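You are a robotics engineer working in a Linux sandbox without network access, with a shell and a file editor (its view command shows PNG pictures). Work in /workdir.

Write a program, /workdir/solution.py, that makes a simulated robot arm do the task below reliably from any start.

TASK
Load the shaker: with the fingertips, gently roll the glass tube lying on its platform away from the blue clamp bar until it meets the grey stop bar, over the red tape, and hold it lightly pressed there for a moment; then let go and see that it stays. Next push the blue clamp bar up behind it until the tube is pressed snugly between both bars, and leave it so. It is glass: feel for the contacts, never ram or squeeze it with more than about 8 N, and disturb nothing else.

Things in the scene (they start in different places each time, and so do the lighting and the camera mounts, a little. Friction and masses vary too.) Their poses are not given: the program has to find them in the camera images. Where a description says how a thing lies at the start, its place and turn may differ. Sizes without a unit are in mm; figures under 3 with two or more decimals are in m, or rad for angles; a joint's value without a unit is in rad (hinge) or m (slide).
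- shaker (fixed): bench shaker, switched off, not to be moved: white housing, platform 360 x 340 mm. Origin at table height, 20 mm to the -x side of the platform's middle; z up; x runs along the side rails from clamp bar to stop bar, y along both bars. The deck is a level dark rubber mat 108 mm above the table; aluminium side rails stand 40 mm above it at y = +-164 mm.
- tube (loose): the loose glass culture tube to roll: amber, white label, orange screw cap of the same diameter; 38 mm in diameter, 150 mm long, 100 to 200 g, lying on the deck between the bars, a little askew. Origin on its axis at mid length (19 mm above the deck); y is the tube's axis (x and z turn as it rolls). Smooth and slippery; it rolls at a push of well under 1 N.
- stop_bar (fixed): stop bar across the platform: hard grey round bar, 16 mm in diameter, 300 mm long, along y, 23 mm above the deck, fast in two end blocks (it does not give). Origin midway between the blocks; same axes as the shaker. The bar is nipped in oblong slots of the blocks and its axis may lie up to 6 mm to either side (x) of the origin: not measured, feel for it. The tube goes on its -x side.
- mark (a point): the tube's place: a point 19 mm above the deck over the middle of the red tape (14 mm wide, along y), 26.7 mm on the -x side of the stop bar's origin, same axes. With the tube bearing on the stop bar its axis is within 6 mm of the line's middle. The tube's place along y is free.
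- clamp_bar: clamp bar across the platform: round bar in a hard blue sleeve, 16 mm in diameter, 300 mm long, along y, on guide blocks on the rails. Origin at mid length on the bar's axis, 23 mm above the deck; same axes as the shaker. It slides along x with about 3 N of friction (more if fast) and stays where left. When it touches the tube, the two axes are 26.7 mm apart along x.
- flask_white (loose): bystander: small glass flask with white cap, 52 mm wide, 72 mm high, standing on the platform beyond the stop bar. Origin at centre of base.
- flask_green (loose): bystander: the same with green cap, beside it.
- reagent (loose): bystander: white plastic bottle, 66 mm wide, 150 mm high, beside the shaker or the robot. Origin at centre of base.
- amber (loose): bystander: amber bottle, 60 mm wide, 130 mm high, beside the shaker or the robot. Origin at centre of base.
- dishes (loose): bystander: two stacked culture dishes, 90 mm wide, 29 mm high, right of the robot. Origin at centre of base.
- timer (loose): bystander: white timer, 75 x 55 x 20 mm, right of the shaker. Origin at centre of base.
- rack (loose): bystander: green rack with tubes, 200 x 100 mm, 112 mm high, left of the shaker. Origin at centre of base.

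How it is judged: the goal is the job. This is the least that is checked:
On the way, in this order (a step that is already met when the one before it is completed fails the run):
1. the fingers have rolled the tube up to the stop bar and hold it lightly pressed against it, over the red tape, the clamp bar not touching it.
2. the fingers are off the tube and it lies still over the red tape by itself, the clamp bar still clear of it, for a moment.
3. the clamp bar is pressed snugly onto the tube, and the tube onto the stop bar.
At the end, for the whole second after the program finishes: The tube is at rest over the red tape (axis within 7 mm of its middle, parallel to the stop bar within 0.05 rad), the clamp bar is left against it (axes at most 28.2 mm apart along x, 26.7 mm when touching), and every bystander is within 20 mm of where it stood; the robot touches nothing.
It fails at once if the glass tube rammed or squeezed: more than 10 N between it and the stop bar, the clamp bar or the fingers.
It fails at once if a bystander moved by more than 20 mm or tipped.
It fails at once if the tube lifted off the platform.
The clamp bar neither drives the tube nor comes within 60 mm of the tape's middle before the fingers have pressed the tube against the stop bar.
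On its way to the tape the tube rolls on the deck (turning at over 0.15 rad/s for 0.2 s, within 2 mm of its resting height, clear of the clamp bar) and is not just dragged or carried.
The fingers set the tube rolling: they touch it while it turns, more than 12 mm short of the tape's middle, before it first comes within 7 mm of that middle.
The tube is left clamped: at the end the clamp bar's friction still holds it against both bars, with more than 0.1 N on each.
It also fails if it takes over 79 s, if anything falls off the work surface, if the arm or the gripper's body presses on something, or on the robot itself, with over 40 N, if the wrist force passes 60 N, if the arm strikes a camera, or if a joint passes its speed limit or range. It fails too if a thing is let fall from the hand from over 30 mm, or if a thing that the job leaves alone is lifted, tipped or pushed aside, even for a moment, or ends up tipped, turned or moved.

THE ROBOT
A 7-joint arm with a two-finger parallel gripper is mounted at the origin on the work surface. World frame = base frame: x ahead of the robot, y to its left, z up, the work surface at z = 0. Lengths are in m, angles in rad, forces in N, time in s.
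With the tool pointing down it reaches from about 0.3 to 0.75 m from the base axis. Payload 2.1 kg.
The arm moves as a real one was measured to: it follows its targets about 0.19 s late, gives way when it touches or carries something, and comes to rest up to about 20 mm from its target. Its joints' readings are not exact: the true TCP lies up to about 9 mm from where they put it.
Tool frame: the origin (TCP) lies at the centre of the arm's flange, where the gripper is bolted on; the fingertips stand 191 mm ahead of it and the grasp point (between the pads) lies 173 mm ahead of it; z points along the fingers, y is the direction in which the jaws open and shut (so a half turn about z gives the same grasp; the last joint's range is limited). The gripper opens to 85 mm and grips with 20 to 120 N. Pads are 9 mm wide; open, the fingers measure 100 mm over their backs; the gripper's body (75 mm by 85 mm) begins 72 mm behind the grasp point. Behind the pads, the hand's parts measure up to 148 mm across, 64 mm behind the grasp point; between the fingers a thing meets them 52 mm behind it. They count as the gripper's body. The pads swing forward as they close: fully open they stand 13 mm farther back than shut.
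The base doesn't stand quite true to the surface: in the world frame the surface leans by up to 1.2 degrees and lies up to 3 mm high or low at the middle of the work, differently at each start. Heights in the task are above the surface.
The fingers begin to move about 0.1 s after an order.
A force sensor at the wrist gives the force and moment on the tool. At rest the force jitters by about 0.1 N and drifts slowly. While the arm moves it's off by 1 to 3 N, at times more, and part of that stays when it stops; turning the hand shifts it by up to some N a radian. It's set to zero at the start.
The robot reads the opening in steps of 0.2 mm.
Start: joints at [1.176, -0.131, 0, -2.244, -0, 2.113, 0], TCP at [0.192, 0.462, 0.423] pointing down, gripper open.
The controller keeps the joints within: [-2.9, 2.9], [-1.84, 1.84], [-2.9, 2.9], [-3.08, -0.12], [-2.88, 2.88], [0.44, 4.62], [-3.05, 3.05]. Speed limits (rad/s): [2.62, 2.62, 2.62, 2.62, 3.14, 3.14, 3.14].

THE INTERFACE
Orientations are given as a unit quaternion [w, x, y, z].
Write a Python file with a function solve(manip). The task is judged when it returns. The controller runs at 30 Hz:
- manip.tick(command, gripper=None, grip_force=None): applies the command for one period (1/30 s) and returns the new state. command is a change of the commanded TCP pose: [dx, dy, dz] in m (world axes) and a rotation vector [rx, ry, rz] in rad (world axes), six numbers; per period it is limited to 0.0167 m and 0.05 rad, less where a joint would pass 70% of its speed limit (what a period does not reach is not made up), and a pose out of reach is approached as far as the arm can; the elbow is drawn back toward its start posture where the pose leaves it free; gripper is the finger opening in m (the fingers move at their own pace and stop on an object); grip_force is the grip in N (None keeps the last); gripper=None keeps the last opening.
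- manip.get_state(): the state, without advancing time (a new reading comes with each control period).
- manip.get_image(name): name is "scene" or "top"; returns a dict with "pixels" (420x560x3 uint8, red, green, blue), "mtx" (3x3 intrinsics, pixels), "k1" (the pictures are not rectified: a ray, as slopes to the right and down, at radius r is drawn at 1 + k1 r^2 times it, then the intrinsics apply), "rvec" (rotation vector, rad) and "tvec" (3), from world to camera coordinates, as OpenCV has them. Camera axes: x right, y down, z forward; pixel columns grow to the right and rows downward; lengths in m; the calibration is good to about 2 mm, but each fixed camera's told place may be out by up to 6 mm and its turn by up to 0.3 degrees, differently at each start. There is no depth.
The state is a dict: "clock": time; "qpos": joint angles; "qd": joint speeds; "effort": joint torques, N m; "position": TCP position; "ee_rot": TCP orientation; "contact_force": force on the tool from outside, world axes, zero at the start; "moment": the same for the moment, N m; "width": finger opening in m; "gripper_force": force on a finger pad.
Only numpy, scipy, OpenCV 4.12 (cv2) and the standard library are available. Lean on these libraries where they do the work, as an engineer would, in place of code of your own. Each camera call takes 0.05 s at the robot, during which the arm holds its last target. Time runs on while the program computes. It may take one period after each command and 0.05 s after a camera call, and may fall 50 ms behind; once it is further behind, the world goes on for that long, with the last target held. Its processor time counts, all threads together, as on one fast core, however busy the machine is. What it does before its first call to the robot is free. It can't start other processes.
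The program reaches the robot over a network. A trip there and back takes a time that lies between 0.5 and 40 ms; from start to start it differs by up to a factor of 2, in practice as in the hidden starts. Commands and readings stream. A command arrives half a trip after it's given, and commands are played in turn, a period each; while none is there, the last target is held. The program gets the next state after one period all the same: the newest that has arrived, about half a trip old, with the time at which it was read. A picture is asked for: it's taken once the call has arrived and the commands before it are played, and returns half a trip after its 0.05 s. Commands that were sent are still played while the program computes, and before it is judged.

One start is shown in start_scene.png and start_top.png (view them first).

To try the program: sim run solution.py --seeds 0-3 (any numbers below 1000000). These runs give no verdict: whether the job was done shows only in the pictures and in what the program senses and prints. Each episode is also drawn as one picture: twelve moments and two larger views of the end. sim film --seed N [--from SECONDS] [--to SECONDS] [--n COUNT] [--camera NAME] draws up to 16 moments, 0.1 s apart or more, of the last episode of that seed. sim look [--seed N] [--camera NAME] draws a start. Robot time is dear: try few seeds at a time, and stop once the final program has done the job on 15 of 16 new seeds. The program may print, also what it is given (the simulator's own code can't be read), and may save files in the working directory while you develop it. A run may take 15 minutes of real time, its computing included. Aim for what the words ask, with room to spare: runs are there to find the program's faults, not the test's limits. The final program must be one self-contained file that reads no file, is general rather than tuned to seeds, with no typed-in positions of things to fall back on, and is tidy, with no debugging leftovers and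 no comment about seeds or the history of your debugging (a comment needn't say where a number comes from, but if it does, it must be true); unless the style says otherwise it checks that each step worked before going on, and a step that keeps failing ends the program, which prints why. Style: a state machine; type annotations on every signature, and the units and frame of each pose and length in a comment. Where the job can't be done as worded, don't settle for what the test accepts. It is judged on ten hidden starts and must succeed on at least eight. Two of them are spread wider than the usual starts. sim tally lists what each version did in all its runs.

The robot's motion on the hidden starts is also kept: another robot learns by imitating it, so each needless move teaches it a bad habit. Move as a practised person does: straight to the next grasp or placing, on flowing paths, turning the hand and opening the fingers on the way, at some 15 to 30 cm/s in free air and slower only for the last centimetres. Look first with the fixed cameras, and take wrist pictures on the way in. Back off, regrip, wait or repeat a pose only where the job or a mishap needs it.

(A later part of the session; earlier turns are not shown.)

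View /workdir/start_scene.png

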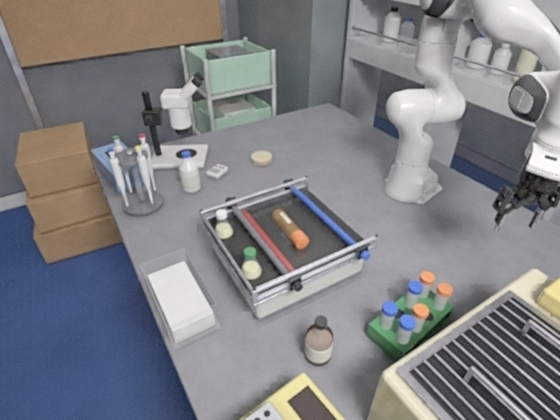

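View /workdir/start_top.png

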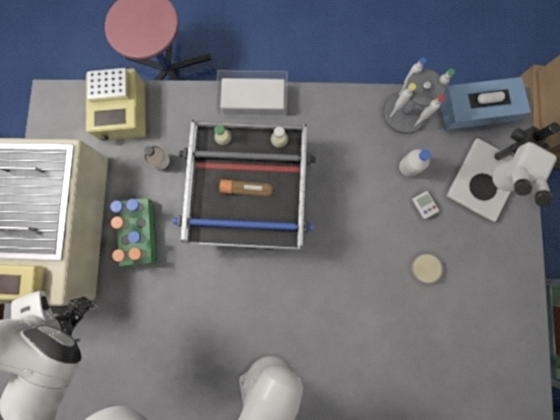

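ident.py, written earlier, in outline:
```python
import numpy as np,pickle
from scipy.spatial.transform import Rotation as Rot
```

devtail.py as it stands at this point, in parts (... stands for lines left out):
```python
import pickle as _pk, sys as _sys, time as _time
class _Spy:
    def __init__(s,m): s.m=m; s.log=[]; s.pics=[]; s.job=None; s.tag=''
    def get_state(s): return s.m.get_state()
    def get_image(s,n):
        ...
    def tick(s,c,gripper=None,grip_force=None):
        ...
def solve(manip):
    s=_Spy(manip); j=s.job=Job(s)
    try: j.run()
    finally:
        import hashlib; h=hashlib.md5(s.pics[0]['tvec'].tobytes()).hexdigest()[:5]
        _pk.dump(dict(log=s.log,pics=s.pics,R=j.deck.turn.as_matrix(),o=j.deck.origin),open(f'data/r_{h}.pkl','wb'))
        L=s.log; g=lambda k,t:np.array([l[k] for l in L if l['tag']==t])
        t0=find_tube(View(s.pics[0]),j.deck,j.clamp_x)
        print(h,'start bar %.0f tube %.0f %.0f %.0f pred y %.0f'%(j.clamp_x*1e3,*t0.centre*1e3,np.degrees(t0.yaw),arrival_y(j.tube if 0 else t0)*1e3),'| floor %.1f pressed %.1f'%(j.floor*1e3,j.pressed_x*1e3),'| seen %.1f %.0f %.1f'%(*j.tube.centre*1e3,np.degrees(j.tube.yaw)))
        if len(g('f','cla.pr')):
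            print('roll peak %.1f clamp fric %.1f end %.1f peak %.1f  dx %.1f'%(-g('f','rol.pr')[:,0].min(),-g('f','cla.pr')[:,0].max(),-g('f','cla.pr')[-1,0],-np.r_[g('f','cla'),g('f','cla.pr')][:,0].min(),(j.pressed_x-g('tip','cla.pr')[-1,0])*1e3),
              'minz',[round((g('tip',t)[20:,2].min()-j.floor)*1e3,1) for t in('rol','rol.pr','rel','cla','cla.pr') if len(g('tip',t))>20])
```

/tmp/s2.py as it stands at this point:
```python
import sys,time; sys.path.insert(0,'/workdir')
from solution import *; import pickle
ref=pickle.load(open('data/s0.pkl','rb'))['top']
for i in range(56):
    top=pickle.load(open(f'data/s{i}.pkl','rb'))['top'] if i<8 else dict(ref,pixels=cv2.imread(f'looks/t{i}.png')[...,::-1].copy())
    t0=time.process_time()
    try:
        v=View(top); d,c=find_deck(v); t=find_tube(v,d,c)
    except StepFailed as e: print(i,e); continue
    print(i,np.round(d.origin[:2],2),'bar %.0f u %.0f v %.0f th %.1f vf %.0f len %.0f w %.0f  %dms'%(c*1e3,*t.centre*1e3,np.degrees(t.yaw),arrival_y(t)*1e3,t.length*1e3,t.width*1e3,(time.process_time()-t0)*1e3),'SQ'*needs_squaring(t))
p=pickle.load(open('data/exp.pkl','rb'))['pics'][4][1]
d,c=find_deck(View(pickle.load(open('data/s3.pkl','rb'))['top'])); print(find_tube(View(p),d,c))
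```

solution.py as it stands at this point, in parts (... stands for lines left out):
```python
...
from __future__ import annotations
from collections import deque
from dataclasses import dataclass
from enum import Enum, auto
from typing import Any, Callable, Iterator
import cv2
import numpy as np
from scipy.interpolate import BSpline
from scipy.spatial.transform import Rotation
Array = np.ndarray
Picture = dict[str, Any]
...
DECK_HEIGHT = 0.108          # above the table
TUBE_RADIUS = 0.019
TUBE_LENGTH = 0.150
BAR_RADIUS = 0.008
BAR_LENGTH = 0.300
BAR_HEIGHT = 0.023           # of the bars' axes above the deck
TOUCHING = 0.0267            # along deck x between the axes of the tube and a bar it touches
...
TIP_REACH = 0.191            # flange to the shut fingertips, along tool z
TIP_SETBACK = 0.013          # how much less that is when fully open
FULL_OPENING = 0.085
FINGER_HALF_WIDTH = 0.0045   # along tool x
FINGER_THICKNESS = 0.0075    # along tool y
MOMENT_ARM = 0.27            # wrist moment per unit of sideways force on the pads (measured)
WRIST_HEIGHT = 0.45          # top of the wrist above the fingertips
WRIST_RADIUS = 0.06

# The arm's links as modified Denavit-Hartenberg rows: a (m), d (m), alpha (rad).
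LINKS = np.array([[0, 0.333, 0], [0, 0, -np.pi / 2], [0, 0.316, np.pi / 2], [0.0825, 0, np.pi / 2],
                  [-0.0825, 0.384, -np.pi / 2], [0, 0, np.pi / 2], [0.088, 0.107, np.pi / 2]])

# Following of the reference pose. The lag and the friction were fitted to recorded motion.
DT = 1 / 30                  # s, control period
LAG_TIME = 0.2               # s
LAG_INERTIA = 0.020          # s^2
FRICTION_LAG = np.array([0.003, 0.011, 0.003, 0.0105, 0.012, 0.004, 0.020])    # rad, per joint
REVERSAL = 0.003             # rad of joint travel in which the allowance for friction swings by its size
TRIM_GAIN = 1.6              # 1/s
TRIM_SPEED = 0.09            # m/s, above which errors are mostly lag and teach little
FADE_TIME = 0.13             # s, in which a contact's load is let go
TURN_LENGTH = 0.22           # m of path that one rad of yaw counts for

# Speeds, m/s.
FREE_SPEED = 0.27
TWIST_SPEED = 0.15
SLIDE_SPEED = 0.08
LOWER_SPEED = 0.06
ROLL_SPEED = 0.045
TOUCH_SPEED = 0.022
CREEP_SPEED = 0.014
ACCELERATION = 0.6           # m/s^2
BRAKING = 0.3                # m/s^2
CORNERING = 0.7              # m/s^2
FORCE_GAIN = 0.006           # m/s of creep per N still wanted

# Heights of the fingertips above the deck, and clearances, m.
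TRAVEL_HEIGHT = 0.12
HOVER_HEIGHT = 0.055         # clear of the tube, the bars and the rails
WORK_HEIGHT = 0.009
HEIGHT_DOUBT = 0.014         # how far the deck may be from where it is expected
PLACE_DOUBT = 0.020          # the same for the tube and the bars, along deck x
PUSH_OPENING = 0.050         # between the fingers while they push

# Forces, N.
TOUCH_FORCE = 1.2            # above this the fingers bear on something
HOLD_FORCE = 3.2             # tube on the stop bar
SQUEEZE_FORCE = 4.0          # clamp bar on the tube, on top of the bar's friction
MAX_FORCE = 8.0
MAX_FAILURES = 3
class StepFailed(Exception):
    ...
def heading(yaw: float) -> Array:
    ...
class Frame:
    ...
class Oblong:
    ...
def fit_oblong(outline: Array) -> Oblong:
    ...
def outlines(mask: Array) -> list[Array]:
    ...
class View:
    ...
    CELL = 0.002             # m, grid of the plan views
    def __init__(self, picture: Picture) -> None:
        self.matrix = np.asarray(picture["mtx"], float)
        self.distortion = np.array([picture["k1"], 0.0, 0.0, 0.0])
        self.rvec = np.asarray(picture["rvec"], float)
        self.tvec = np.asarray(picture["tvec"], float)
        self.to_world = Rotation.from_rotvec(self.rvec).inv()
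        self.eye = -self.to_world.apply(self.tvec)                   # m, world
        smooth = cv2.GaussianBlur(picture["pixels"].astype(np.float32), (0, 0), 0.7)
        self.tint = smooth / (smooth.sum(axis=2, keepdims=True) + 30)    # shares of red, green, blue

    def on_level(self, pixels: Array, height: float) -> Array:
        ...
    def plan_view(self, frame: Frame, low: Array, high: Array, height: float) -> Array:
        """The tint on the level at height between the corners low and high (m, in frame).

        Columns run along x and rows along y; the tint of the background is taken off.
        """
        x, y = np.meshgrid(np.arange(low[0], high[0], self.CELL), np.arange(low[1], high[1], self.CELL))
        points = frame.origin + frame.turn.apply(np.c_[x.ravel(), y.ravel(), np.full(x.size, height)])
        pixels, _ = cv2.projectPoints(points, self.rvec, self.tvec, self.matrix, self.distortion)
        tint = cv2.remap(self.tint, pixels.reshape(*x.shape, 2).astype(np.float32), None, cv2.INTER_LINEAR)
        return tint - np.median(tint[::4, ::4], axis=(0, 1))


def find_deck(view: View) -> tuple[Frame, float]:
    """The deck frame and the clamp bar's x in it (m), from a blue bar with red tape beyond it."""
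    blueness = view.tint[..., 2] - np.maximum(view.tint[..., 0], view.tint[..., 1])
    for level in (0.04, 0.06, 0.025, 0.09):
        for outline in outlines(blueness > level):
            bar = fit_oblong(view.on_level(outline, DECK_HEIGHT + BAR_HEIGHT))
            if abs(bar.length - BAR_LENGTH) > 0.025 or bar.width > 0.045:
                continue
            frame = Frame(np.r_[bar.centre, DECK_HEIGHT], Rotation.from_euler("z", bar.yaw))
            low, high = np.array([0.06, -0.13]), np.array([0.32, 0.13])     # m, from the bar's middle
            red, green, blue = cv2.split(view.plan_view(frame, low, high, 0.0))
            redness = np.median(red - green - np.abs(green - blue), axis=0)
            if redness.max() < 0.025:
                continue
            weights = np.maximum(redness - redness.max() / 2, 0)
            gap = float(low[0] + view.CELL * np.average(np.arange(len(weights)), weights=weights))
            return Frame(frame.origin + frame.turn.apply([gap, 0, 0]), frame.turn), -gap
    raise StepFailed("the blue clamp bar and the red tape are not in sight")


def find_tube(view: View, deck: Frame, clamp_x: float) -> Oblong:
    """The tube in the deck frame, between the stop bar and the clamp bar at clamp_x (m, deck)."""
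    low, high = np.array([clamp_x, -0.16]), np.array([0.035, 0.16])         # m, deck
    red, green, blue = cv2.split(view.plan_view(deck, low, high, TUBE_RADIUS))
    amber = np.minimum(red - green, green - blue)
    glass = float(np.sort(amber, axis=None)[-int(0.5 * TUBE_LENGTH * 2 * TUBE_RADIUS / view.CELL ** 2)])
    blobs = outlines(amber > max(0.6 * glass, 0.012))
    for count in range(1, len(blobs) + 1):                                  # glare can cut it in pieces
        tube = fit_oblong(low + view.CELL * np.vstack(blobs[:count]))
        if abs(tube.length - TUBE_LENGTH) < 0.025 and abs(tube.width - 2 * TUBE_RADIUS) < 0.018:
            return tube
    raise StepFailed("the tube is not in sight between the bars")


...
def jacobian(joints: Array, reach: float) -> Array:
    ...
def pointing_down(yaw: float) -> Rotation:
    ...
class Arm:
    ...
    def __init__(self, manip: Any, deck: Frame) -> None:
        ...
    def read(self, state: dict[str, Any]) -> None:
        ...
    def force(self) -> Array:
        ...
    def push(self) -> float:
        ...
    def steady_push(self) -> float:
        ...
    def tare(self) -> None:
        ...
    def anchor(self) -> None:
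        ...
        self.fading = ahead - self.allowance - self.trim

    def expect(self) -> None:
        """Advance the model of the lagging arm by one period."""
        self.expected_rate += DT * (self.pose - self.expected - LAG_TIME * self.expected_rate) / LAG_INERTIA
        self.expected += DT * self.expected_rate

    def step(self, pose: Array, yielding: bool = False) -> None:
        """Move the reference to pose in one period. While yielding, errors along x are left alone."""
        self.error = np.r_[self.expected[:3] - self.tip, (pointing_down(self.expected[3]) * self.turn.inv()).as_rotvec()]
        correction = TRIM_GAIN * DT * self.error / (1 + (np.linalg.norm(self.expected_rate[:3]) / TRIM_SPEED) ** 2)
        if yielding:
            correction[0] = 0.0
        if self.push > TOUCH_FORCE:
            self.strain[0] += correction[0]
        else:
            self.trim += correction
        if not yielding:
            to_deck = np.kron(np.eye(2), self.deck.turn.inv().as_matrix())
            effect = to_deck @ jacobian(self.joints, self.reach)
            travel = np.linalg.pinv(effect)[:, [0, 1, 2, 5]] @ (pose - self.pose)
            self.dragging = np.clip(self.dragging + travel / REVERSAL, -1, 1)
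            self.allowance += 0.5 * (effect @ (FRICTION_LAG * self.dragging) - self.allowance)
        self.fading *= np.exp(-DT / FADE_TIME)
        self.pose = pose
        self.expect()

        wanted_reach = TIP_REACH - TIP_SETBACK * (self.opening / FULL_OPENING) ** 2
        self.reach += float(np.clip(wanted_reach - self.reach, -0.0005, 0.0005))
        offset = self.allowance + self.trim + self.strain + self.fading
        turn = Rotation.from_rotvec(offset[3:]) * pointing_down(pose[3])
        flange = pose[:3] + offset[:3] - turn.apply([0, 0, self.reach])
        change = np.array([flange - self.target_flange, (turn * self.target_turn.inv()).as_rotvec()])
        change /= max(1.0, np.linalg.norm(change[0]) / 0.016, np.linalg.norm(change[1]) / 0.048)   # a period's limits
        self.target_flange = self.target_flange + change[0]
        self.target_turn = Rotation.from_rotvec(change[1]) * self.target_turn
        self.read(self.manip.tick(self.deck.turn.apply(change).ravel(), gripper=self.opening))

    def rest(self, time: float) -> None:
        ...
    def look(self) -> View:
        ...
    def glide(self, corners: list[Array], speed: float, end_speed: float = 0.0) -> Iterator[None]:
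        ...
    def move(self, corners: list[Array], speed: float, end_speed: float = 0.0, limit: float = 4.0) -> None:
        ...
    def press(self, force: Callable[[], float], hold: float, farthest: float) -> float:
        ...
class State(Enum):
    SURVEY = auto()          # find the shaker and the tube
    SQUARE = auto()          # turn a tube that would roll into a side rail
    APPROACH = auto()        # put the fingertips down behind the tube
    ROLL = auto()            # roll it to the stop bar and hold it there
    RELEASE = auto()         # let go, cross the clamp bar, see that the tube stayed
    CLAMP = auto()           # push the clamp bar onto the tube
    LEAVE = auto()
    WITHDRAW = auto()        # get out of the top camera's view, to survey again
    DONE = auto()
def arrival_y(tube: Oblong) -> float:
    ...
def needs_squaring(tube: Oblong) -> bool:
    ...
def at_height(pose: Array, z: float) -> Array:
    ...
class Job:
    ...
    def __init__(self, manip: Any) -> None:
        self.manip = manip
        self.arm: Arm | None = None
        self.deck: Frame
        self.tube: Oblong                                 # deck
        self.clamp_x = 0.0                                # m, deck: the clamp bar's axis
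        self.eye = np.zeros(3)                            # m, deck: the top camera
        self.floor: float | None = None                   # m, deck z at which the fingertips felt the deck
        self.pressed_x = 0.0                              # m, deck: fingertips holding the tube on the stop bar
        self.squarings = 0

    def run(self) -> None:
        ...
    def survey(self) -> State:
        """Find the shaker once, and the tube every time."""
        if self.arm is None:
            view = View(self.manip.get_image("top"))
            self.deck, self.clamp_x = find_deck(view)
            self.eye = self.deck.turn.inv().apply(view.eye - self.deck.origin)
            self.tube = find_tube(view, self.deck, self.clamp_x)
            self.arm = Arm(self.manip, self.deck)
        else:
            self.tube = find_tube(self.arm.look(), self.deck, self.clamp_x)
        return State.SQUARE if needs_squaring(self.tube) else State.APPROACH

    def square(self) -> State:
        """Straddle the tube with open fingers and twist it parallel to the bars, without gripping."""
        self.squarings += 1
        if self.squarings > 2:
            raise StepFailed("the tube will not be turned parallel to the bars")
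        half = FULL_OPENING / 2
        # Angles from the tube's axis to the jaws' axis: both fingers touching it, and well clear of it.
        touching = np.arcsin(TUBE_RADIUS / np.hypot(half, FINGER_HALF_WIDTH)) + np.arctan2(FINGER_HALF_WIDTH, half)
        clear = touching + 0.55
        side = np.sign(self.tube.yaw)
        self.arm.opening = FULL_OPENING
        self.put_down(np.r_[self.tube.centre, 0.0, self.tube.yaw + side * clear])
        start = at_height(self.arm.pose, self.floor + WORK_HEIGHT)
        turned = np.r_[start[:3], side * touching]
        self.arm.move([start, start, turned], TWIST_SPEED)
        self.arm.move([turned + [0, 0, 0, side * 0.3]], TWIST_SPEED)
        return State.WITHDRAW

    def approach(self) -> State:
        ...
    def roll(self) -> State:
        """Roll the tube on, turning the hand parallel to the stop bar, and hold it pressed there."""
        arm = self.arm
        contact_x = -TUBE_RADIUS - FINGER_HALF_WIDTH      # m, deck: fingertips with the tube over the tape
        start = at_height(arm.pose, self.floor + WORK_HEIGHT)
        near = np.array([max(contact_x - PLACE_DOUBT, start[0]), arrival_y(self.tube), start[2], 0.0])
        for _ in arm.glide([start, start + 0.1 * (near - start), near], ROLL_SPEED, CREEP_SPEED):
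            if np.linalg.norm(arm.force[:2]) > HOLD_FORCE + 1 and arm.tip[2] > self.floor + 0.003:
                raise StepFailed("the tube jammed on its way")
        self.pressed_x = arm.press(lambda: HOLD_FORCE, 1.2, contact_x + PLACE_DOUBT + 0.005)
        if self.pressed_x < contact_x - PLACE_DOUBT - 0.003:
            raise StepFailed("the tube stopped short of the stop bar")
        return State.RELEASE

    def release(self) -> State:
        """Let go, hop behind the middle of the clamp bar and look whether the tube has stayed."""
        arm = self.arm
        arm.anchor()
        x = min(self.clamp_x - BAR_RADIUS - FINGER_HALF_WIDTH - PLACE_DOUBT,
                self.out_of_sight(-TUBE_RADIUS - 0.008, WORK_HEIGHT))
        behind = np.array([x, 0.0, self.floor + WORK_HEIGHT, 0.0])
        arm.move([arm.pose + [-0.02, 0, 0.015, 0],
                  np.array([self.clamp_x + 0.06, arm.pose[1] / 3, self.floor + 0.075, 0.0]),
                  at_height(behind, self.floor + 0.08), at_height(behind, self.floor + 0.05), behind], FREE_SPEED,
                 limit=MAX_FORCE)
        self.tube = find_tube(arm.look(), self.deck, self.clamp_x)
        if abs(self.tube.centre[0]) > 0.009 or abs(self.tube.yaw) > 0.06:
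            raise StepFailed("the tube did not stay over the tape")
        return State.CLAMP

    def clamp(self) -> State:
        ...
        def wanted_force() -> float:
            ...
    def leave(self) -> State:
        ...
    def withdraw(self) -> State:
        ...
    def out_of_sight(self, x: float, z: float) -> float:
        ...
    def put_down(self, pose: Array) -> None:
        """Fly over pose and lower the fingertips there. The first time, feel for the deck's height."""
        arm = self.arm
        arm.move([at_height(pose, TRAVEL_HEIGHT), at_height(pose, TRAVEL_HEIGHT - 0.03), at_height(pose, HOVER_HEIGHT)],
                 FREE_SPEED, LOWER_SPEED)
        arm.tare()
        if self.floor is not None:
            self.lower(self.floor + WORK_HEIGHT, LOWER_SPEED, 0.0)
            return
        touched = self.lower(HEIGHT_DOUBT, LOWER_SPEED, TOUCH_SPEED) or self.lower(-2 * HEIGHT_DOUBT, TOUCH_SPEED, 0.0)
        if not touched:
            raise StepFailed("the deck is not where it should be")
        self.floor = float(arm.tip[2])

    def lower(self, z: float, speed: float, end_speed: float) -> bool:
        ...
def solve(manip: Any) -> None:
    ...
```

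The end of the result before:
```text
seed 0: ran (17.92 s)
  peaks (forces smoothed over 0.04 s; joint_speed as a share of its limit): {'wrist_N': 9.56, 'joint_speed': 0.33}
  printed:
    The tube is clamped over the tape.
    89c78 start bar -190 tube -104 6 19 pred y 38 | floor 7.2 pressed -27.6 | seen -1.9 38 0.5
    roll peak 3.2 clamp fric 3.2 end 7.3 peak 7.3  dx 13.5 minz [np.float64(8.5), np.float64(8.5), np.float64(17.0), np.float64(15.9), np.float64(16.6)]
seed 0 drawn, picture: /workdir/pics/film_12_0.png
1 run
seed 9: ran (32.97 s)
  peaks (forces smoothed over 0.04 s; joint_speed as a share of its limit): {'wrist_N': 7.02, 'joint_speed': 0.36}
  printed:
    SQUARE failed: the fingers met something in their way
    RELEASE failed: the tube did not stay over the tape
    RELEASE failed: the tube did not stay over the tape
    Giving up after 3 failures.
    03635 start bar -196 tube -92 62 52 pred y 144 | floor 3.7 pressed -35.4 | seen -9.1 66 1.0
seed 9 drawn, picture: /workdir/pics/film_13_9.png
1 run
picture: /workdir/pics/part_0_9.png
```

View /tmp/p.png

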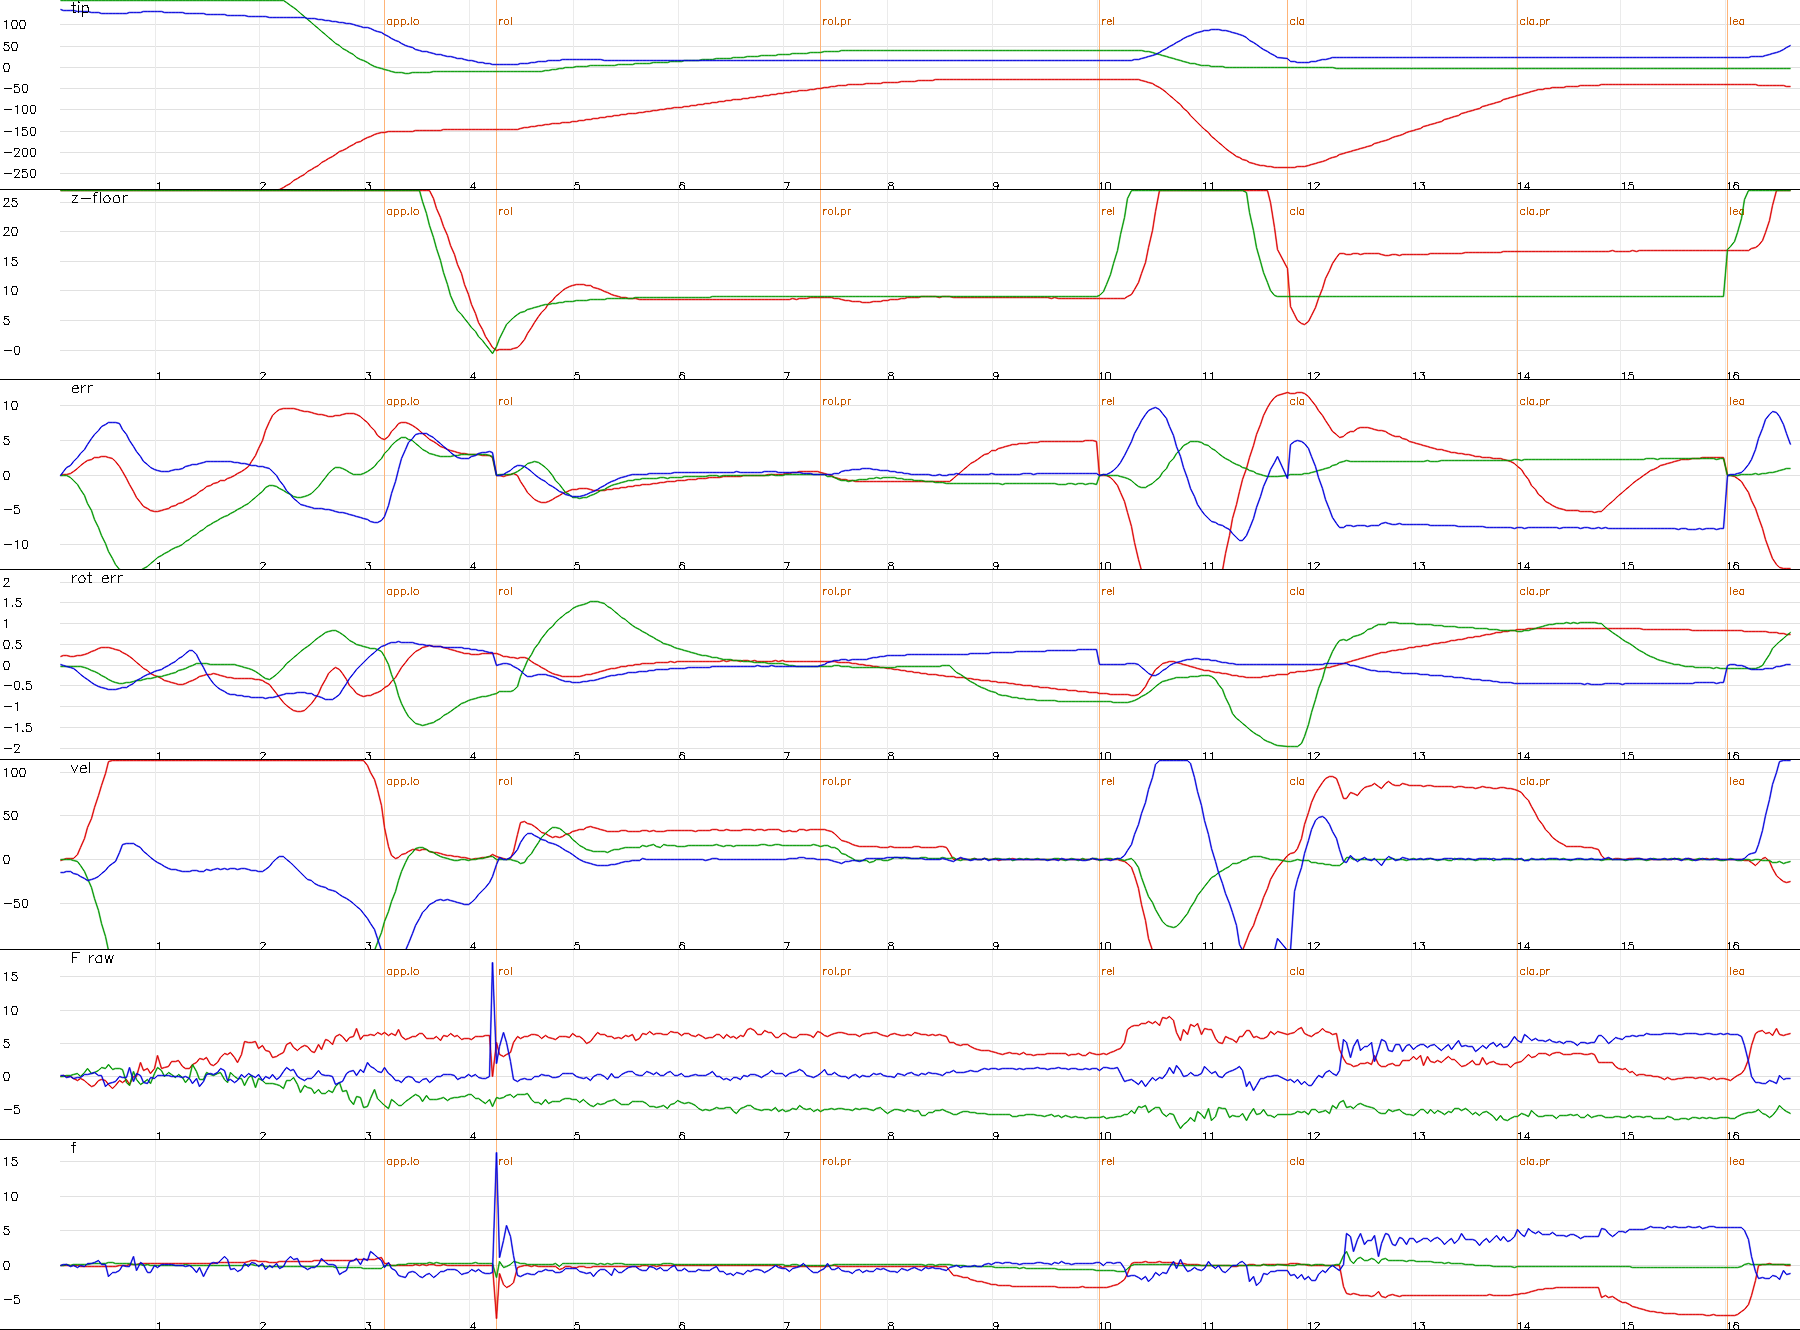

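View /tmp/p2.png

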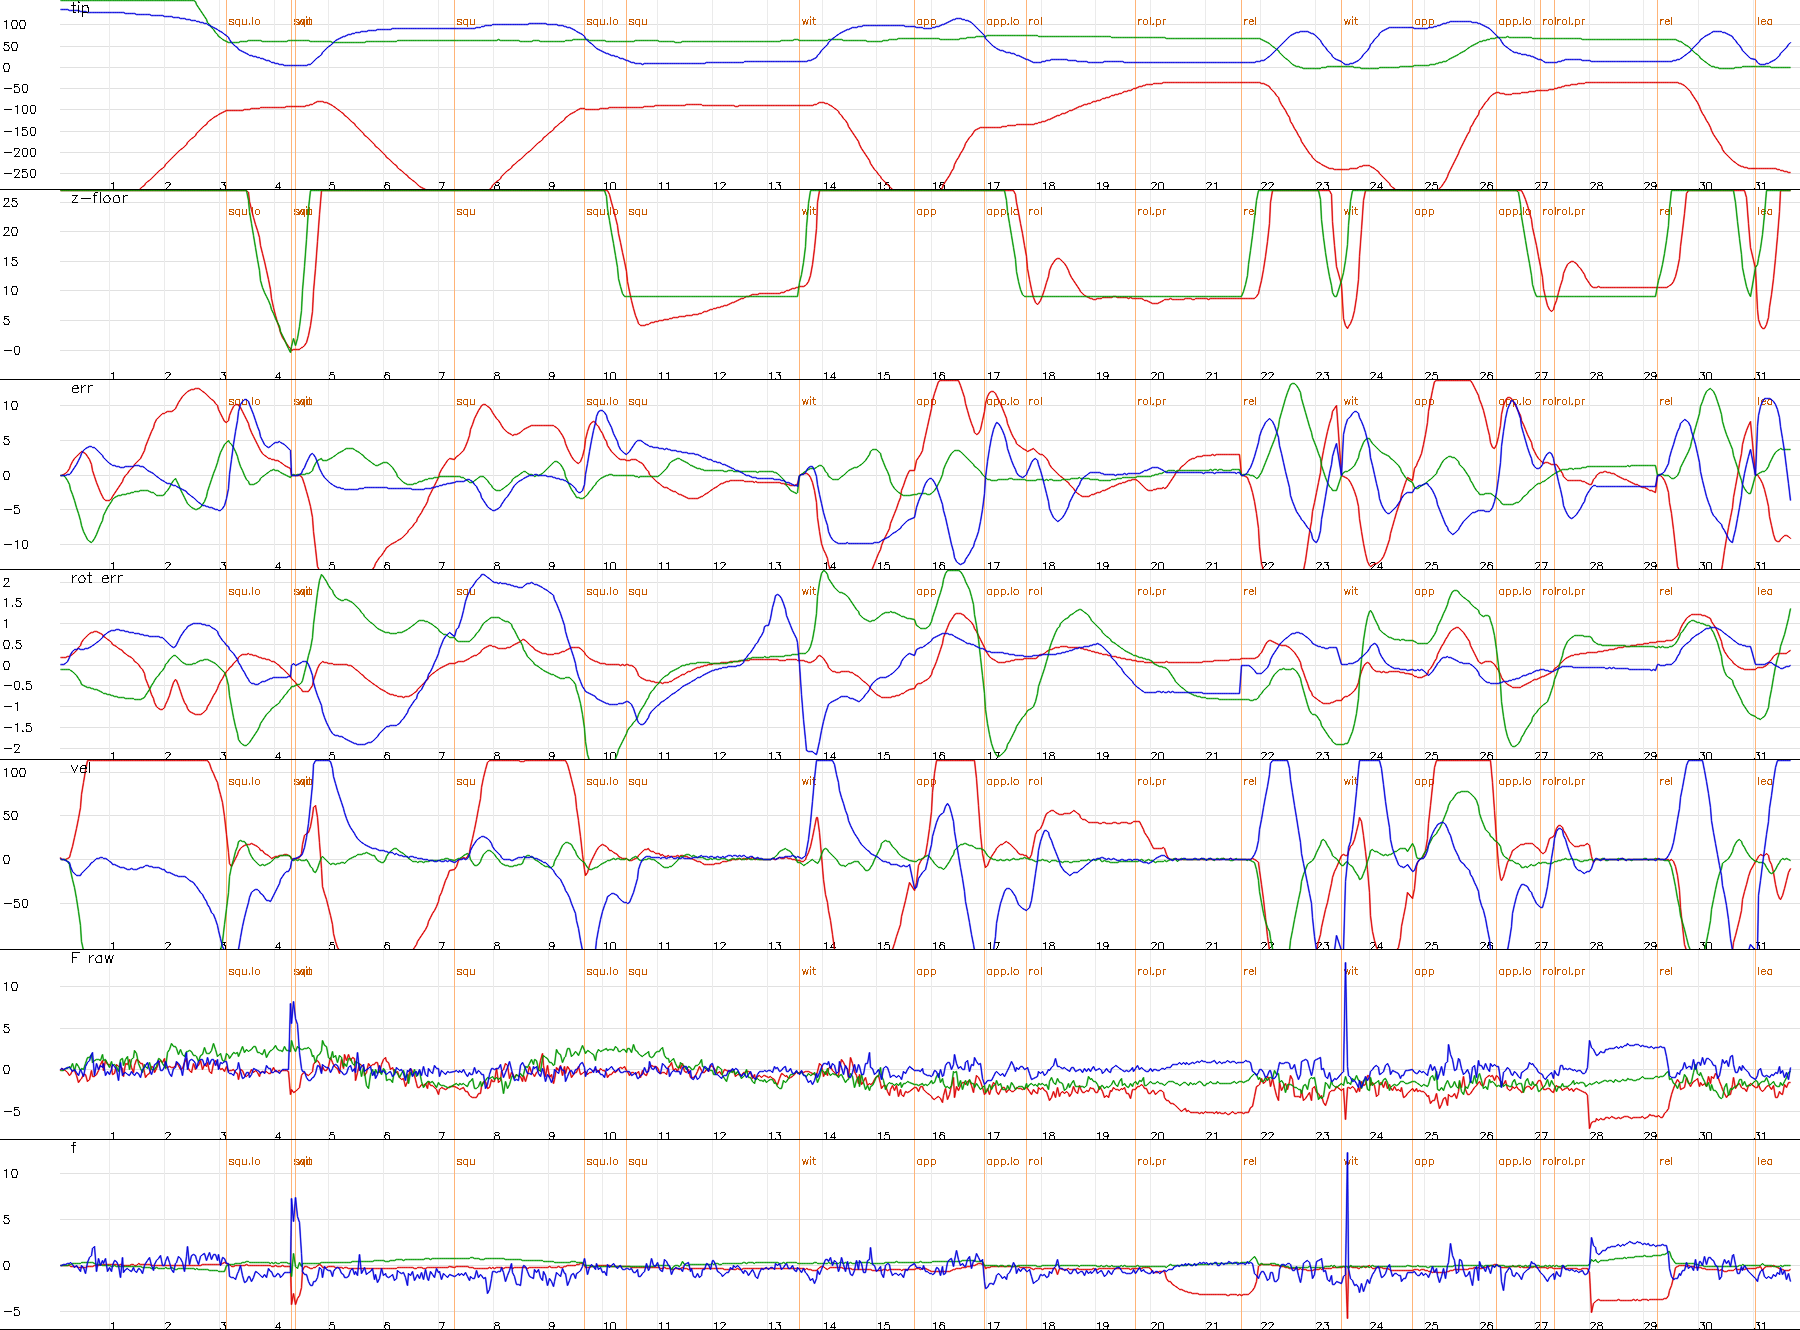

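```bash
cd /workdir; cat > pv.py <<'E'
import sys,pickle
from solution import *
ims=[]
for a in sys.argv[1:]:
    h,k=a.split(':'); d=pickle.load(open(f'data/r_{h}.pkl','rb')); deck,c=find_deck(View(d['pics'][0]))
    v=View(d['pics'][int(k)]); low,high=np.array([-.26,-.18]),np.array([.06,.18]); v.CELL=.0005
    v.tint=d['pics'][int(k)]['pixels'].astype(np.float32); im=v.plan_view(deck,low,high,.019); im=np.clip((im+70)*1.3,0,255).astype(np.uint8)[...,::-1].copy()
    t=find_tube(View(d['pics'][int(k)]),deck,c); print(t)
    P=lambda p:tuple(((np.array(p)-low)/.0005).astype(int).tolist())
    b=cv2.boxPoints((P(t.centre),(t.width/.0005,t.length/.0005),np.degrees(t.yaw))); cv2.polylines(im,[b.astype(np.int32)],True,(0,255,0),1)
    for x in(0,.0267): cv2.line(im,P((x,-.18)),P((x,-.1)),(0,255,255))
    ims.append(im[::-1])
cv2.imwrite('/tmp/q.png',np.hstack(ims))
E
python3 pv.py 03635:2 03635:3 89c78:1
cat > id2.py <<'E'
from ident import *
import glob
def data(h):
    L=pickle.load(open(f'data/r_{h}.pkl','rb'))['log']; g=lambda k:np.array([l[k] for l in L])
    q=g('qpos'); t=g('clock'); q0=np.array([1.176,-0.131,0,-2.244,0,2.113,0]); qc=q0.copy(); TC=[]
    T,J=fk(qc); p=T[:3,3]; R=Rot.from_matrix(T[:3,:3])
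    for c in g('cmd'): p=p+c[:3]; R=Rot.from_rotvec(c[3:])*R; TC.append((p,R))
    qd=g('qd'); qdd=np.gradient(qd,t,axis=0); free=(np.abs(g('f')[:,:2]).max(1)<1)&(g('f')[:,2]<3); out=[]
    sg=np.zeros(7)
    for i in range(5,len(t)):
        sg=np.clip(sg+(q[i]-q[i-1])/.001,-1,1)
        if not free[i] or np.abs(qd[i,[1,3,5]]).min()<0.01: continue
        T,J=fk(q[i]); p,R=TC[i-2]; out.append((J,np.r_[p-T[:3,3],(R*Rot.from_matrix(T[:3,:3]).inv()).as_rotvec()],qd[i],qdd[i],sg))
    return out
D=sum([data(h) for h in('89c78','d607d','03635')],[]); print(len(D))
W=np.array([1,1,1,.2,.2,.2])[:,None]
A=np.vstack([W*np.c_[J*v,J*a,J*s,J] for J,e,v,a,s in D]); Y=np.concatenate([e*W[:,0] for J,e,*_ in D])
x=np.linalg.lstsq(A,Y,rcond=None)[0]; print('diag',np.std(A@x-Y)*1e3); print(np.round(x.reshape(4,7),4))
Kq=np.diag([40,30,50,25,35,25,10.]); Kqd=np.diag([4,6,5,5,3,2,1.])
for kx,kr in((0,0),(200,15),(400,15),(750,15),(750,0),(1500,15)):
    A=[]
    for J,e,v,a,s in D:
        C=J@np.linalg.inv(Kq+J.T@np.diag([kx]*3+[kr]*3)@J); Jv=J@v; Ja=J@a
        A.append(W*np.c_[C*v,C*a,C*s,C,Jv,C@J[:3].T@Jv[:3],C@J[:3].T@Ja[:3]])
    A=np.vstack(A); x=np.linalg.lstsq(A,Y,rcond=None)[0]; print(kx,kr,np.std(A@x-Y)*1e3); print(np.round(x[:28].reshape(4,7),2),x[28:])
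E
python3 id2.py
```

View /tmp/q.png

```text
Oblong(centre=array([-0.08729154,  0.07184771]), yaw=-0.02818460718841287, length=0.15458209853788404, width=0.045379130457673264)
Oblong(centre=array([-0.0091437 ,  0.06711118]), yaw=0.013739016562400508, length=0.15332547964865256, width=0.04141083064116747)
Oblong(centre=array([-0.00185624,  0.03771488]), yaw=0.009553648865391562, length=0.15123166101341537, width=0.041606944541054465)
781
diag 2.609214598099715
[[ 0.1213  0.1885  0.12    0.1899  0.1459  0.2509  0.138 ]
 [ 0.0075  0.0137  0.0043  0.0136  0.0035  0.0131  0.0025]
 [ 0.0024  0.0052  0.0012  0.0061  0.0097  0.0066  0.0182]
 [-0.01   -0.0047  0.0097  0.0077 -0.     -0.013  -0.0011]]
0 0 1.977363940160883
[[-0.1   1.05 -0.29  0.92 -0.72 -0.27 -0.41]
 [ 0.47  0.51  0.23  0.36  0.16  0.23  0.03]
 [ 0.13  0.24  0.09  0.2   0.32  0.23  0.18]
 [-0.54 -0.21  0.67  0.17 -0.01 -0.27 -0.01]] [ 0.17924888 -5.94457758 -0.02490416]
200 15 1.393333339699916
[[ 3.22  2.37  3.11  2.22 -0.3  -1.14 -0.17]
 [ 0.18  0.79 -1.15  0.22  0.14  0.2   0.07]
 [ 0.4   0.78  0.14  0.69  0.59  0.66  0.45]
 [-0.51 -0.77  0.74  0.46 -0.09 -0.14 -0.02]] [  0.14854386 -18.4894198    3.18116784]
400 15 1.336150282357502
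[[ 3.51  3.16  2.23  3.04  0.18 -1.09 -0.  ]
 [-0.11  0.99 -1.57  0.22  0.18  0.16  0.08]
 [ 0.66  0.96  0.27  0.95  0.56  0.69  0.47]
 [-0.46 -1.22  0.7   0.79 -0.1  -0.05 -0.  ]] [  0.14046359 -19.74700303   5.51322298]
750 15 1.4654710945855844
[[ 1.45  3.95 -2.21  3.81  0.4  -0.8   0.14]
 [-0.64  1.25 -2.    0.31  0.21  0.11  0.08]
 [ 1.05  1.24  0.49  1.28  0.53  0.65  0.47]
 [-0.41 -1.97  0.63  1.37 -0.09  0.09  0.01]] [  0.13439561 -13.52552099   9.32882422]
750 0 1.7358099772201123
[[-2.39  3.03 -3.56  3.5   1.12 -0.01  0.07]
 [-0.95  1.19 -1.29  0.48  0.21  0.1   0.03]
 [ 0.99  1.09  0.54  1.32  0.27  0.42  0.18]
 [-0.58 -1.91  0.69  1.41 -0.05  0.08 -0.  ]] [0.13147736 0.07410403 8.49837227]
1500 15 1.8733683663793663
[[-1.020e+01  4.720e+00 -1.462e+01  3.310e+00  2.900e-01  3.000e-02
   2.100e-01]
 [-2.990e+00  1.530e+00 -2.470e+00  5.400e-01  2.100e-01  9.000e-02
   7.000e-02]
 [ 1.730e+00  1.790e+00  6.400e-01  1.610e+00  5.000e-01  5.700e-01
   4.600e-01]
 [-4.500e-01 -3.520e+00  7.400e-01  2.670e+00 -7.000e-02  3.800e-01
   1.000e-02]] [ 0.13196933 17.52604531 17.89929763]
```

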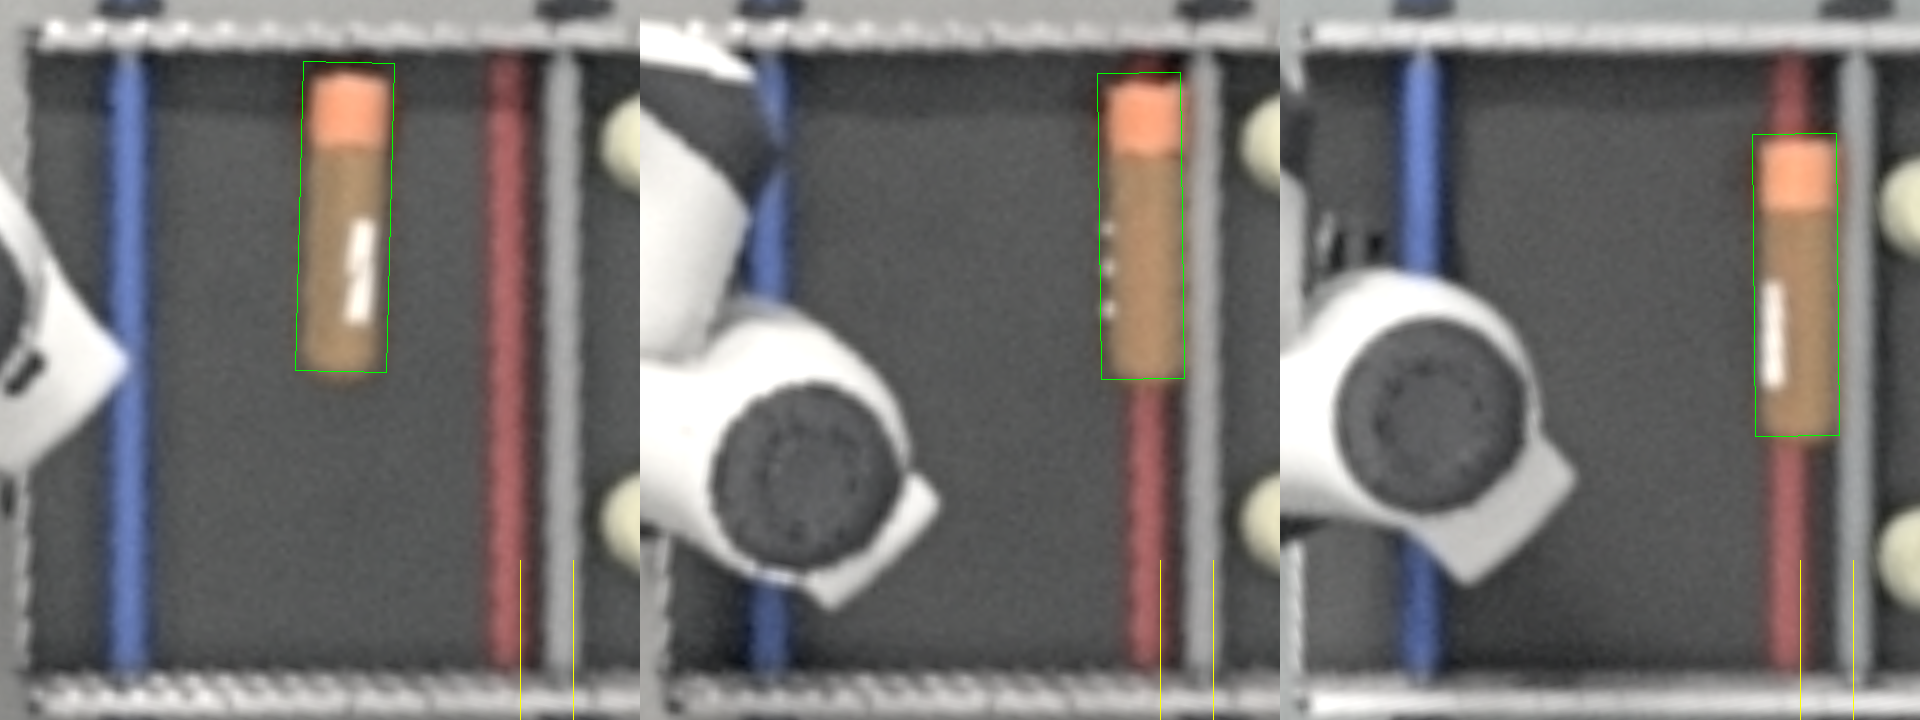

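```bash
cd /workdir; python3 - <<'E'
s=open('solution.py').read()
def rep(a,b,n=1):
    global s
    assert s.count(a)>=1,a
    s=s.replace(a,b)
# vision
rep('''        smooth = cv2.GaussianBlur(picture["pixels"].astype(np.float32), (0, 0), 0.7)
        self.tint = smooth / (smooth.sum(axis=2, keepdims=True) + 30)    # shares of red, green, blue
''','''        self.colours = cv2.GaussianBlur(picture["pixels"].astype(np.float32), (0, 0), 0.7)
''')
rep('''        """The tint on the level at height between the corners low and high (m, in frame).

        Columns run along x and rows along y; the tint of the background is taken off.
''','''        """The colours on the level at height between the corners low and high (m, in frame).

        Columns run along x and rows along y. The colours are balanced so that the background is grey.
''')
rep('''        tint = cv2.remap(self.tint, pixels.reshape(*x.shape, 2).astype(np.float32), None, cv2.INTER_LINEAR)
        return tint - np.median(tint[::4, ::4], axis=(0, 1))
''','''        plan = cv2.remap(self.colours, pixels.reshape(*x.shape, 2).astype(np.float32), None, cv2.INTER_LINEAR)
        background = np.median(plan[::4, ::4], axis=(0, 1)) + 1
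        return plan * (background.mean() / background)


def ridge(profile: Array, start: float) -> float:
    """The x (m) of the middle of the peak in a plan view's profile that begins at x = start."""
    weights = np.maximum(profile - (profile.max() + profile.min()) / 2, 0) + 1e-9
    return float(start + View.CELL * np.average(np.arange(len(profile)), weights=weights))
''')
rep('''    blueness = view.tint[..., 2] - np.maximum(view.tint[..., 0], view.tint[..., 1])
''','''    red, green, blue = cv2.split(view.colours)
    blueness = (blue - np.maximum(red, green)) / (red + green + blue + 30)
''')
rep('''            if redness.max() < 0.025:
                continue
            weights = np.maximum(redness - redness.max() / 2, 0)
            gap = float(low[0] + view.CELL * np.average(np.arange(len(weights)), weights=weights))
''','''            if redness.max() < 8:
                continue
            gap = ridge(redness, low[0])
''')
rep('''def find_tube(''','''def find_stop_bar(view: View, deck: Frame) -> float:
    """The x of the stop bar's axis (m, deck): the pale stripe beyond the tape."""
    low, high = np.array([TOUCHING - 0.018, -0.13]), np.array([TOUCHING + 0.019, 0.13])      # m, deck
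    return ridge(np.median(view.plan_view(deck, low, high, BAR_HEIGHT).min(axis=2), axis=0), low[0])


def find_tube(''')
rep("max(0.6 * glass, 0.012)","max(0.6 * glass, 3.0)")
# friction
rep('''FRICTION_LAG = np.array([0.003, 0.011, 0.003, 0.0105, 0.012, 0.004, 0.020])    # rad, per joint
''','''JOINT_FRICTION = np.array([0.5, 0.9, 0.3, 0.9, 0.5, 0.65, 0.42])     # N m
JOINT_STIFFNESS = np.diag([40.0, 30, 50, 25, 35, 25, 10])            # N m/rad
FLANGE_STIFFNESS = np.diag([400.0, 400, 400, 15, 15, 15])            # N/m and N m/rad
''')
rep("The lag and the friction were fitted to recorded motion.","The figures for the arm are a model that fits its recorded motion.")
a=s.index("        if not yielding:\n            to_deck"); b=s.index("        self.fading *=")
s=s[:a]+'''        if not yielding:
            self.allow_for_friction(pose - self.pose)
'''+s[b:]
rep('''    def step(self''','''    def allow_for_friction(self, change: Array) -> None:
        """Lead each joint by what its friction holds it back, for a change of the hand pose."""
        at_flange = jacobian(self.joints, 0.0)
        at_tip = np.kron(np.eye(2), self.deck.turn.inv().as_matrix()) @ jacobian(self.joints, self.reach)
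        travel = np.linalg.pinv(at_tip)[:, [0, 1, 2, 5]] @ change
        self.dragging = np.clip(self.dragging + travel / REVERSAL, -1, 1)
        stiffness = JOINT_STIFFNESS + at_flange.T @ FLANGE_STIFFNESS @ at_flange
        self.allowance += 0.6 * (at_tip @ np.linalg.solve(stiffness, JOINT_FRICTION * self.dragging) - self.allowance)

    def step(self''')
# job
rep('''        self.eye = np.zeros(3) ''','''        self.rest_x = 0.0                                 # m, deck: the tube's axis when on the stop bar
        self.eye = np.zeros(3) ''')
rep('''            self.eye = self.deck''','''            self.rest_x = find_stop_bar(view, self.deck) - TOUCHING
            self.eye = self.deck''')
rep("contact_x = -TUBE_RADIUS - FINGER_HALF_WIDTH      # m, deck: fingertips with the tube over the tape","contact_x = self.rest_x - TUBE_RADIUS - FINGER_HALF_WIDTH        # m, deck: fingertips with the tube home")
rep("if abs(self.tube.centre[0]) > 0.009 or abs(self.tube.yaw) > 0.06:","if abs(self.tube.centre[0] - self.rest_x) > 0.005 or abs(self.tube.yaw) > 0.05:")
rep("self.arm.move([start, start, turned], TWIST_SPEED)","self.arm.move([start, start, turned], TWIST_SPEED, limit=MAX_FORCE)")
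rep("            self.lower(self.floor + WORK_HEIGHT, LOWER_SPEED, 0.0)\n","            self.lower(self.floor + WORK_HEIGHT, LOWER_SPEED, 0.0)\n")
rep("PLACE_DOUBT = 0.020 ","PLACE_DOUBT = 0.018 ")
open('solution.py','w').write(s)
s=open('pv.py').read().replace("v.tint=d['pics'][int(k)]['pixels'].astype(np.float32); ","").replace("(im+70)*1.3","im*1.4").replace("print(t)","print(t,find_stop_bar(View(d['pics'][0]),deck)-.0267)")
open('pv.py','w').write(s)
s=open('devtail.py').read().replace("'| seen %.1f %.0f %.1f'%(*j.tube.centre*1e3,","'err %.1f | rest %.1f seen %.1f %.0f %.1f'%((j.pressed_x-j.rest_x)*1e3+23.5,j.rest_x*1e3,*j.tube.centre*1e3,").replace("round((g('tip',t)[20:,2].min()-j.floor)*1e3,1)","float(round((g('tip',t)[20:,2].min()-j.floor)*1e3,1))")
open('devtail.py','w').write(s)
E
python3 pv.py 03635:2 03635:3 89c78:1 d607d:1
sed -i "s/time.process_time()-t0)\*1e3),/time.process_time()-t0)*1e3),'stop %.1f'%(find_stop_bar(v,d)*1e3-26.7),/" /tmp/s2.py; python3 /tmp/s2.py
```

```text
Oblong(centre=array([-0.08678342,  0.07077573]), yaw=-0.03351138740793225, length=0.14658348777614222, width=0.040140304791470544) -0.0054064909091001145
Oblong(centre=array([-0.00592286,  0.06643565]), yaw=0.007582840026648885, length=0.14470862408028767, width=0.03523472867798634) -0.0054064909091001145
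Oblong(centre=array([-0.00072133,  0.03770192]), yaw=0.005727170423258876, length=0.14603320705549797, width=0.03708605346757606) 0.00027502554815302116
Oblong(centre=array([ 0.00453112, -0.04368552]), yaw=0.006648841575893183, length=0.14837153382282267, width=0.03914070324835403) 0.005829118141422618
0 [ 0.62 -0.15] bar -189 u -104 v 8 th 18.9 vf 39 len 148 w 41  31ms stop 0.3 
1 [0.61 0.16] bar -191 u -100 v 3 th 10.6 vf 20 len 148 w 41  27ms stop -0.2 
2 [ 0.62 -0.13] bar -189 u -110 v -49 th 6.4 vf -38 len 148 w 42  21ms stop -1.9 
3 [0.64 0.04] bar -186 u -89 v 11 th -38.8 vf -44 len 148 w 40  26ms stop 4.4 
4 [0.62 0.1 ] bar -190 u -83 v 17 th -17.1 vf -5 len 147 w 42  20ms stop 4.3 
5 [0.62 0.17] bar -165 u -77 v -21 th -24.0 vf -50 len 150 w 41  22ms stop -6.1 
6 [ 0.64 -0.03] bar -211 u -120 v 16 th 16.9 vf 50 len 148 w 42  21ms stop 0.9 
7 [0.64 0.17] bar -184 u -100 v -37 th -18.9 vf -67 len 149 w 41  23ms stop 7.3 
8 [0.64 0.06] bar -200 u -98 v 33 th -3.3 vf 28 len 148 w 42  20ms stop -6.0 
9 [ 0.68 -0.09] bar -192 u -89 v 61 th 51.8 vf 139 len 146 w 41  25ms stop -6.1 SQ
10 [0.62 0.01] bar -178 u -69 v -12 th -3.7 vf -16 len 146 w 40  20ms stop -3.2 
11 [ 0.6  -0.08] bar -171 u -75 v -22 th -13.2 vf -38 len 144 w 41  26ms stop 3.7 
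12 [0.64 0.09] bar -176 u -117 v -39 th -2.6 vf -44 len 146 w 41  19ms stop 5.7 
13 [0.62 0.  ] bar -165 u -85 v 31 th -12.4 vf 14 len 147 w 40  25ms stop 4.4 
14 [0.7 0.1] bar -194 u -60 v 2 th 16.4 vf 17 len 147 w 42  20ms stop 0.8 
15 [0.65 0.14] bar -179 u -57 v 49 th -21.5 vf 31 len 146 w 40  25ms stop 0.7 
16 [0.64 0.02] bar -182 u -68 v 30 th 24.8 vf 55 len 144 w 40  21ms stop -5.0 
17 [ 0.68 -0.1 ] bar -191 u -128 v 18 th 5.0 vf 29 len 147 w 40  25ms stop 2.1 
18 [0.7  0.04] bar -208 u -106 v 3 th 33.2 vf 60 len 144 w 40  20ms stop -1.4 
19 [0.61 0.08] bar -172 u -70 v -43 th -4.2 vf -48 len 147 w 39  24ms stop -1.8 
20 [ 0.65 -0.11] bar -185 u -82 v -24 th -15.9 vf -45 len 146 w 41  20ms stop 0.5 
21 [0.61 0.11] bar -190 u -115 v -5 th 5.6 vf 6 len 148 w 40  24ms stop 8.3 
22 [ 0.67 -0.06] bar -187 u -82 v -16 th -3.2 vf -20 len 148 w 42  19ms stop -2.4 
23 [0.65 0.12] bar -192 u -92 v -50 th -13.2 vf -70 len 145 w 40  24ms stop 3.5 
24 [ 0.6  -0.14] bar -182 u -95 v -54 th 16.1 vf -29 len 149 w 41  19ms stop 3.2 
25 [ 0.65 -0.2 ] bar -176 u -60 v 2 th 13.4 vf 15 len 141 w 39  25ms stop -2.7 
26 [ 0.65 -0.06] bar -202 u -81 v 26 th -6.4 vf 18 len 145 w 42  20ms stop -2.1 
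27 [0.67 0.02] bar -190 u -76 v 10 th -45.0 vf -43 len 148 w 40  24ms stop 0.0 
28 [ 0.61 -0.  ] bar -166 u -57 v -26 th 2.6 vf -23 len 144 w 40  20ms stop 2.3 
29 [ 0.62 -0.04] bar -184 u -69 v 18 th 31.1 vf 50 len 149 w 42  30ms stop -4.3 
30 [ 0.61 -0.04] bar -194 u -71 v -35 th 12.2 vf -21 len 148 w 41  22ms stop -0.6 
31 [ 0.63 -0.06] bar -192 u -63 v 35 th 31.1 vf 63 len 143 w 41  25ms stop 3.8 
32 [0.66 0.11] bar -196 u -99 v -14 th 12.4 vf 6 len 147 w 42  20ms stop 3.9 
33 [0.65 0.07] bar -194 u -82 v -50 th 22.1 vf -22 len 150 w 41  26ms stop -5.0 
34 [0.64 0.17] bar -176 u -63 v 17 th -18.2 vf 0 len 147 w 41  21ms stop 1.2 
35 [0.62 0.08] bar -170 u -85 v -33 th 6.4 vf -24 len 148 w 42  24ms stop 2.1 
36 [ 0.65 -0.01] bar -201 u -100 v 37 th -1.7 vf 34 len 148 w 39  21ms stop 0.4 
37 [0.65 0.11] bar -190 u -77 v 53 th -22.9 vf 26 len 151 w 41  24ms stop -3.5 
38 [ 0.7  -0.13] bar -200 u -82 v -62 th 89.2 vf 2118 len 149 w 40  21ms stop 1.4 SQ
39 [0.65 0.08] bar -184 u -48 v 32 th -13.0 vf 23 len 146 w 39  25ms stop 6.5 
40 [ 0.64 -0.02] bar -187 u -60 v -46 th 15.0 vf -33 len 147 w 41  20ms stop 0.3 
41 [0.66 0.05] bar -197 u -75 v -36 th -38.3 vf -79 len 149 w 39  38ms stop 2.5 SQ
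42 [ 0.7 -0.1] bar -177 u -88 v -12 th -3.0 vf -17 len 142 w 39  31ms stop -1.1 
43 [ 0.6  -0.15] bar -194 u -59 v -7 th -9.9 vf -16 len 151 w 42  51ms stop -1.6 
44 [ 0.67 -0.06] bar -175 u -75 v 1 th -14.6 vf -17 len 147 w 41  24ms stop 2.7 
45 [0.63 0.08] bar -185 u -97 v 14 th -7.4 vf 2 len 144 w 40  35ms stop -1.9 
46 [ 0.69 -0.16] bar -197 u -84 v -16 th 20.7 vf 11 len 140 w 39  28ms stop -1.3 
47 [ 0.67 -0.07] bar -212 u -91 v -41 th 39.1 vf 16 len 150 w 40  127ms stop 1.6 
48 [ 0.68 -0.07] bar -200 u -108 v 43 th 15.2 vf 70 len 150 w 41  22ms stop 4.4 SQ
49 [ 0.62 -0.08] bar -198 u -57 v -3 th 1.7 vf -2 len 146 w 40  19ms stop 2.6 
50 [0.61 0.09] bar -188 u -78 v 29 th -30.1 vf -6 len 151 w 43  20ms stop -1.9 
51 [ 0.64 -0.18] bar -194 u -92 v 38 th 25.2 vf 75 len 147 w 40  20ms stop -2.4 SQ
52 [ 0.65 -0.04] bar -180 u -103 v -34 th 12.9 vf -13 len 147 w 41  18ms stop -2.9 
53 [0.69 0.04] bar -174 u -68 v -4 th -30.0 vf -34 len 148 w 42  21ms stop 6.4 
54 [ 0.63 -0.06] bar -167 u -80 v -28 th 20.7 vf -2 len 146 w 40  20ms stop 3.8 
55 [0.69 0.17] bar -186 u -72 v -2 th 4.7 vf 4 len 146 w 40  20ms stop -7.4 
Oblong(centre=array([ 0.00122097, -0.0381489 ]), yaw=-0.0018009218753025635, length=0.14733127918973052, width=0.03578982480127094)
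```

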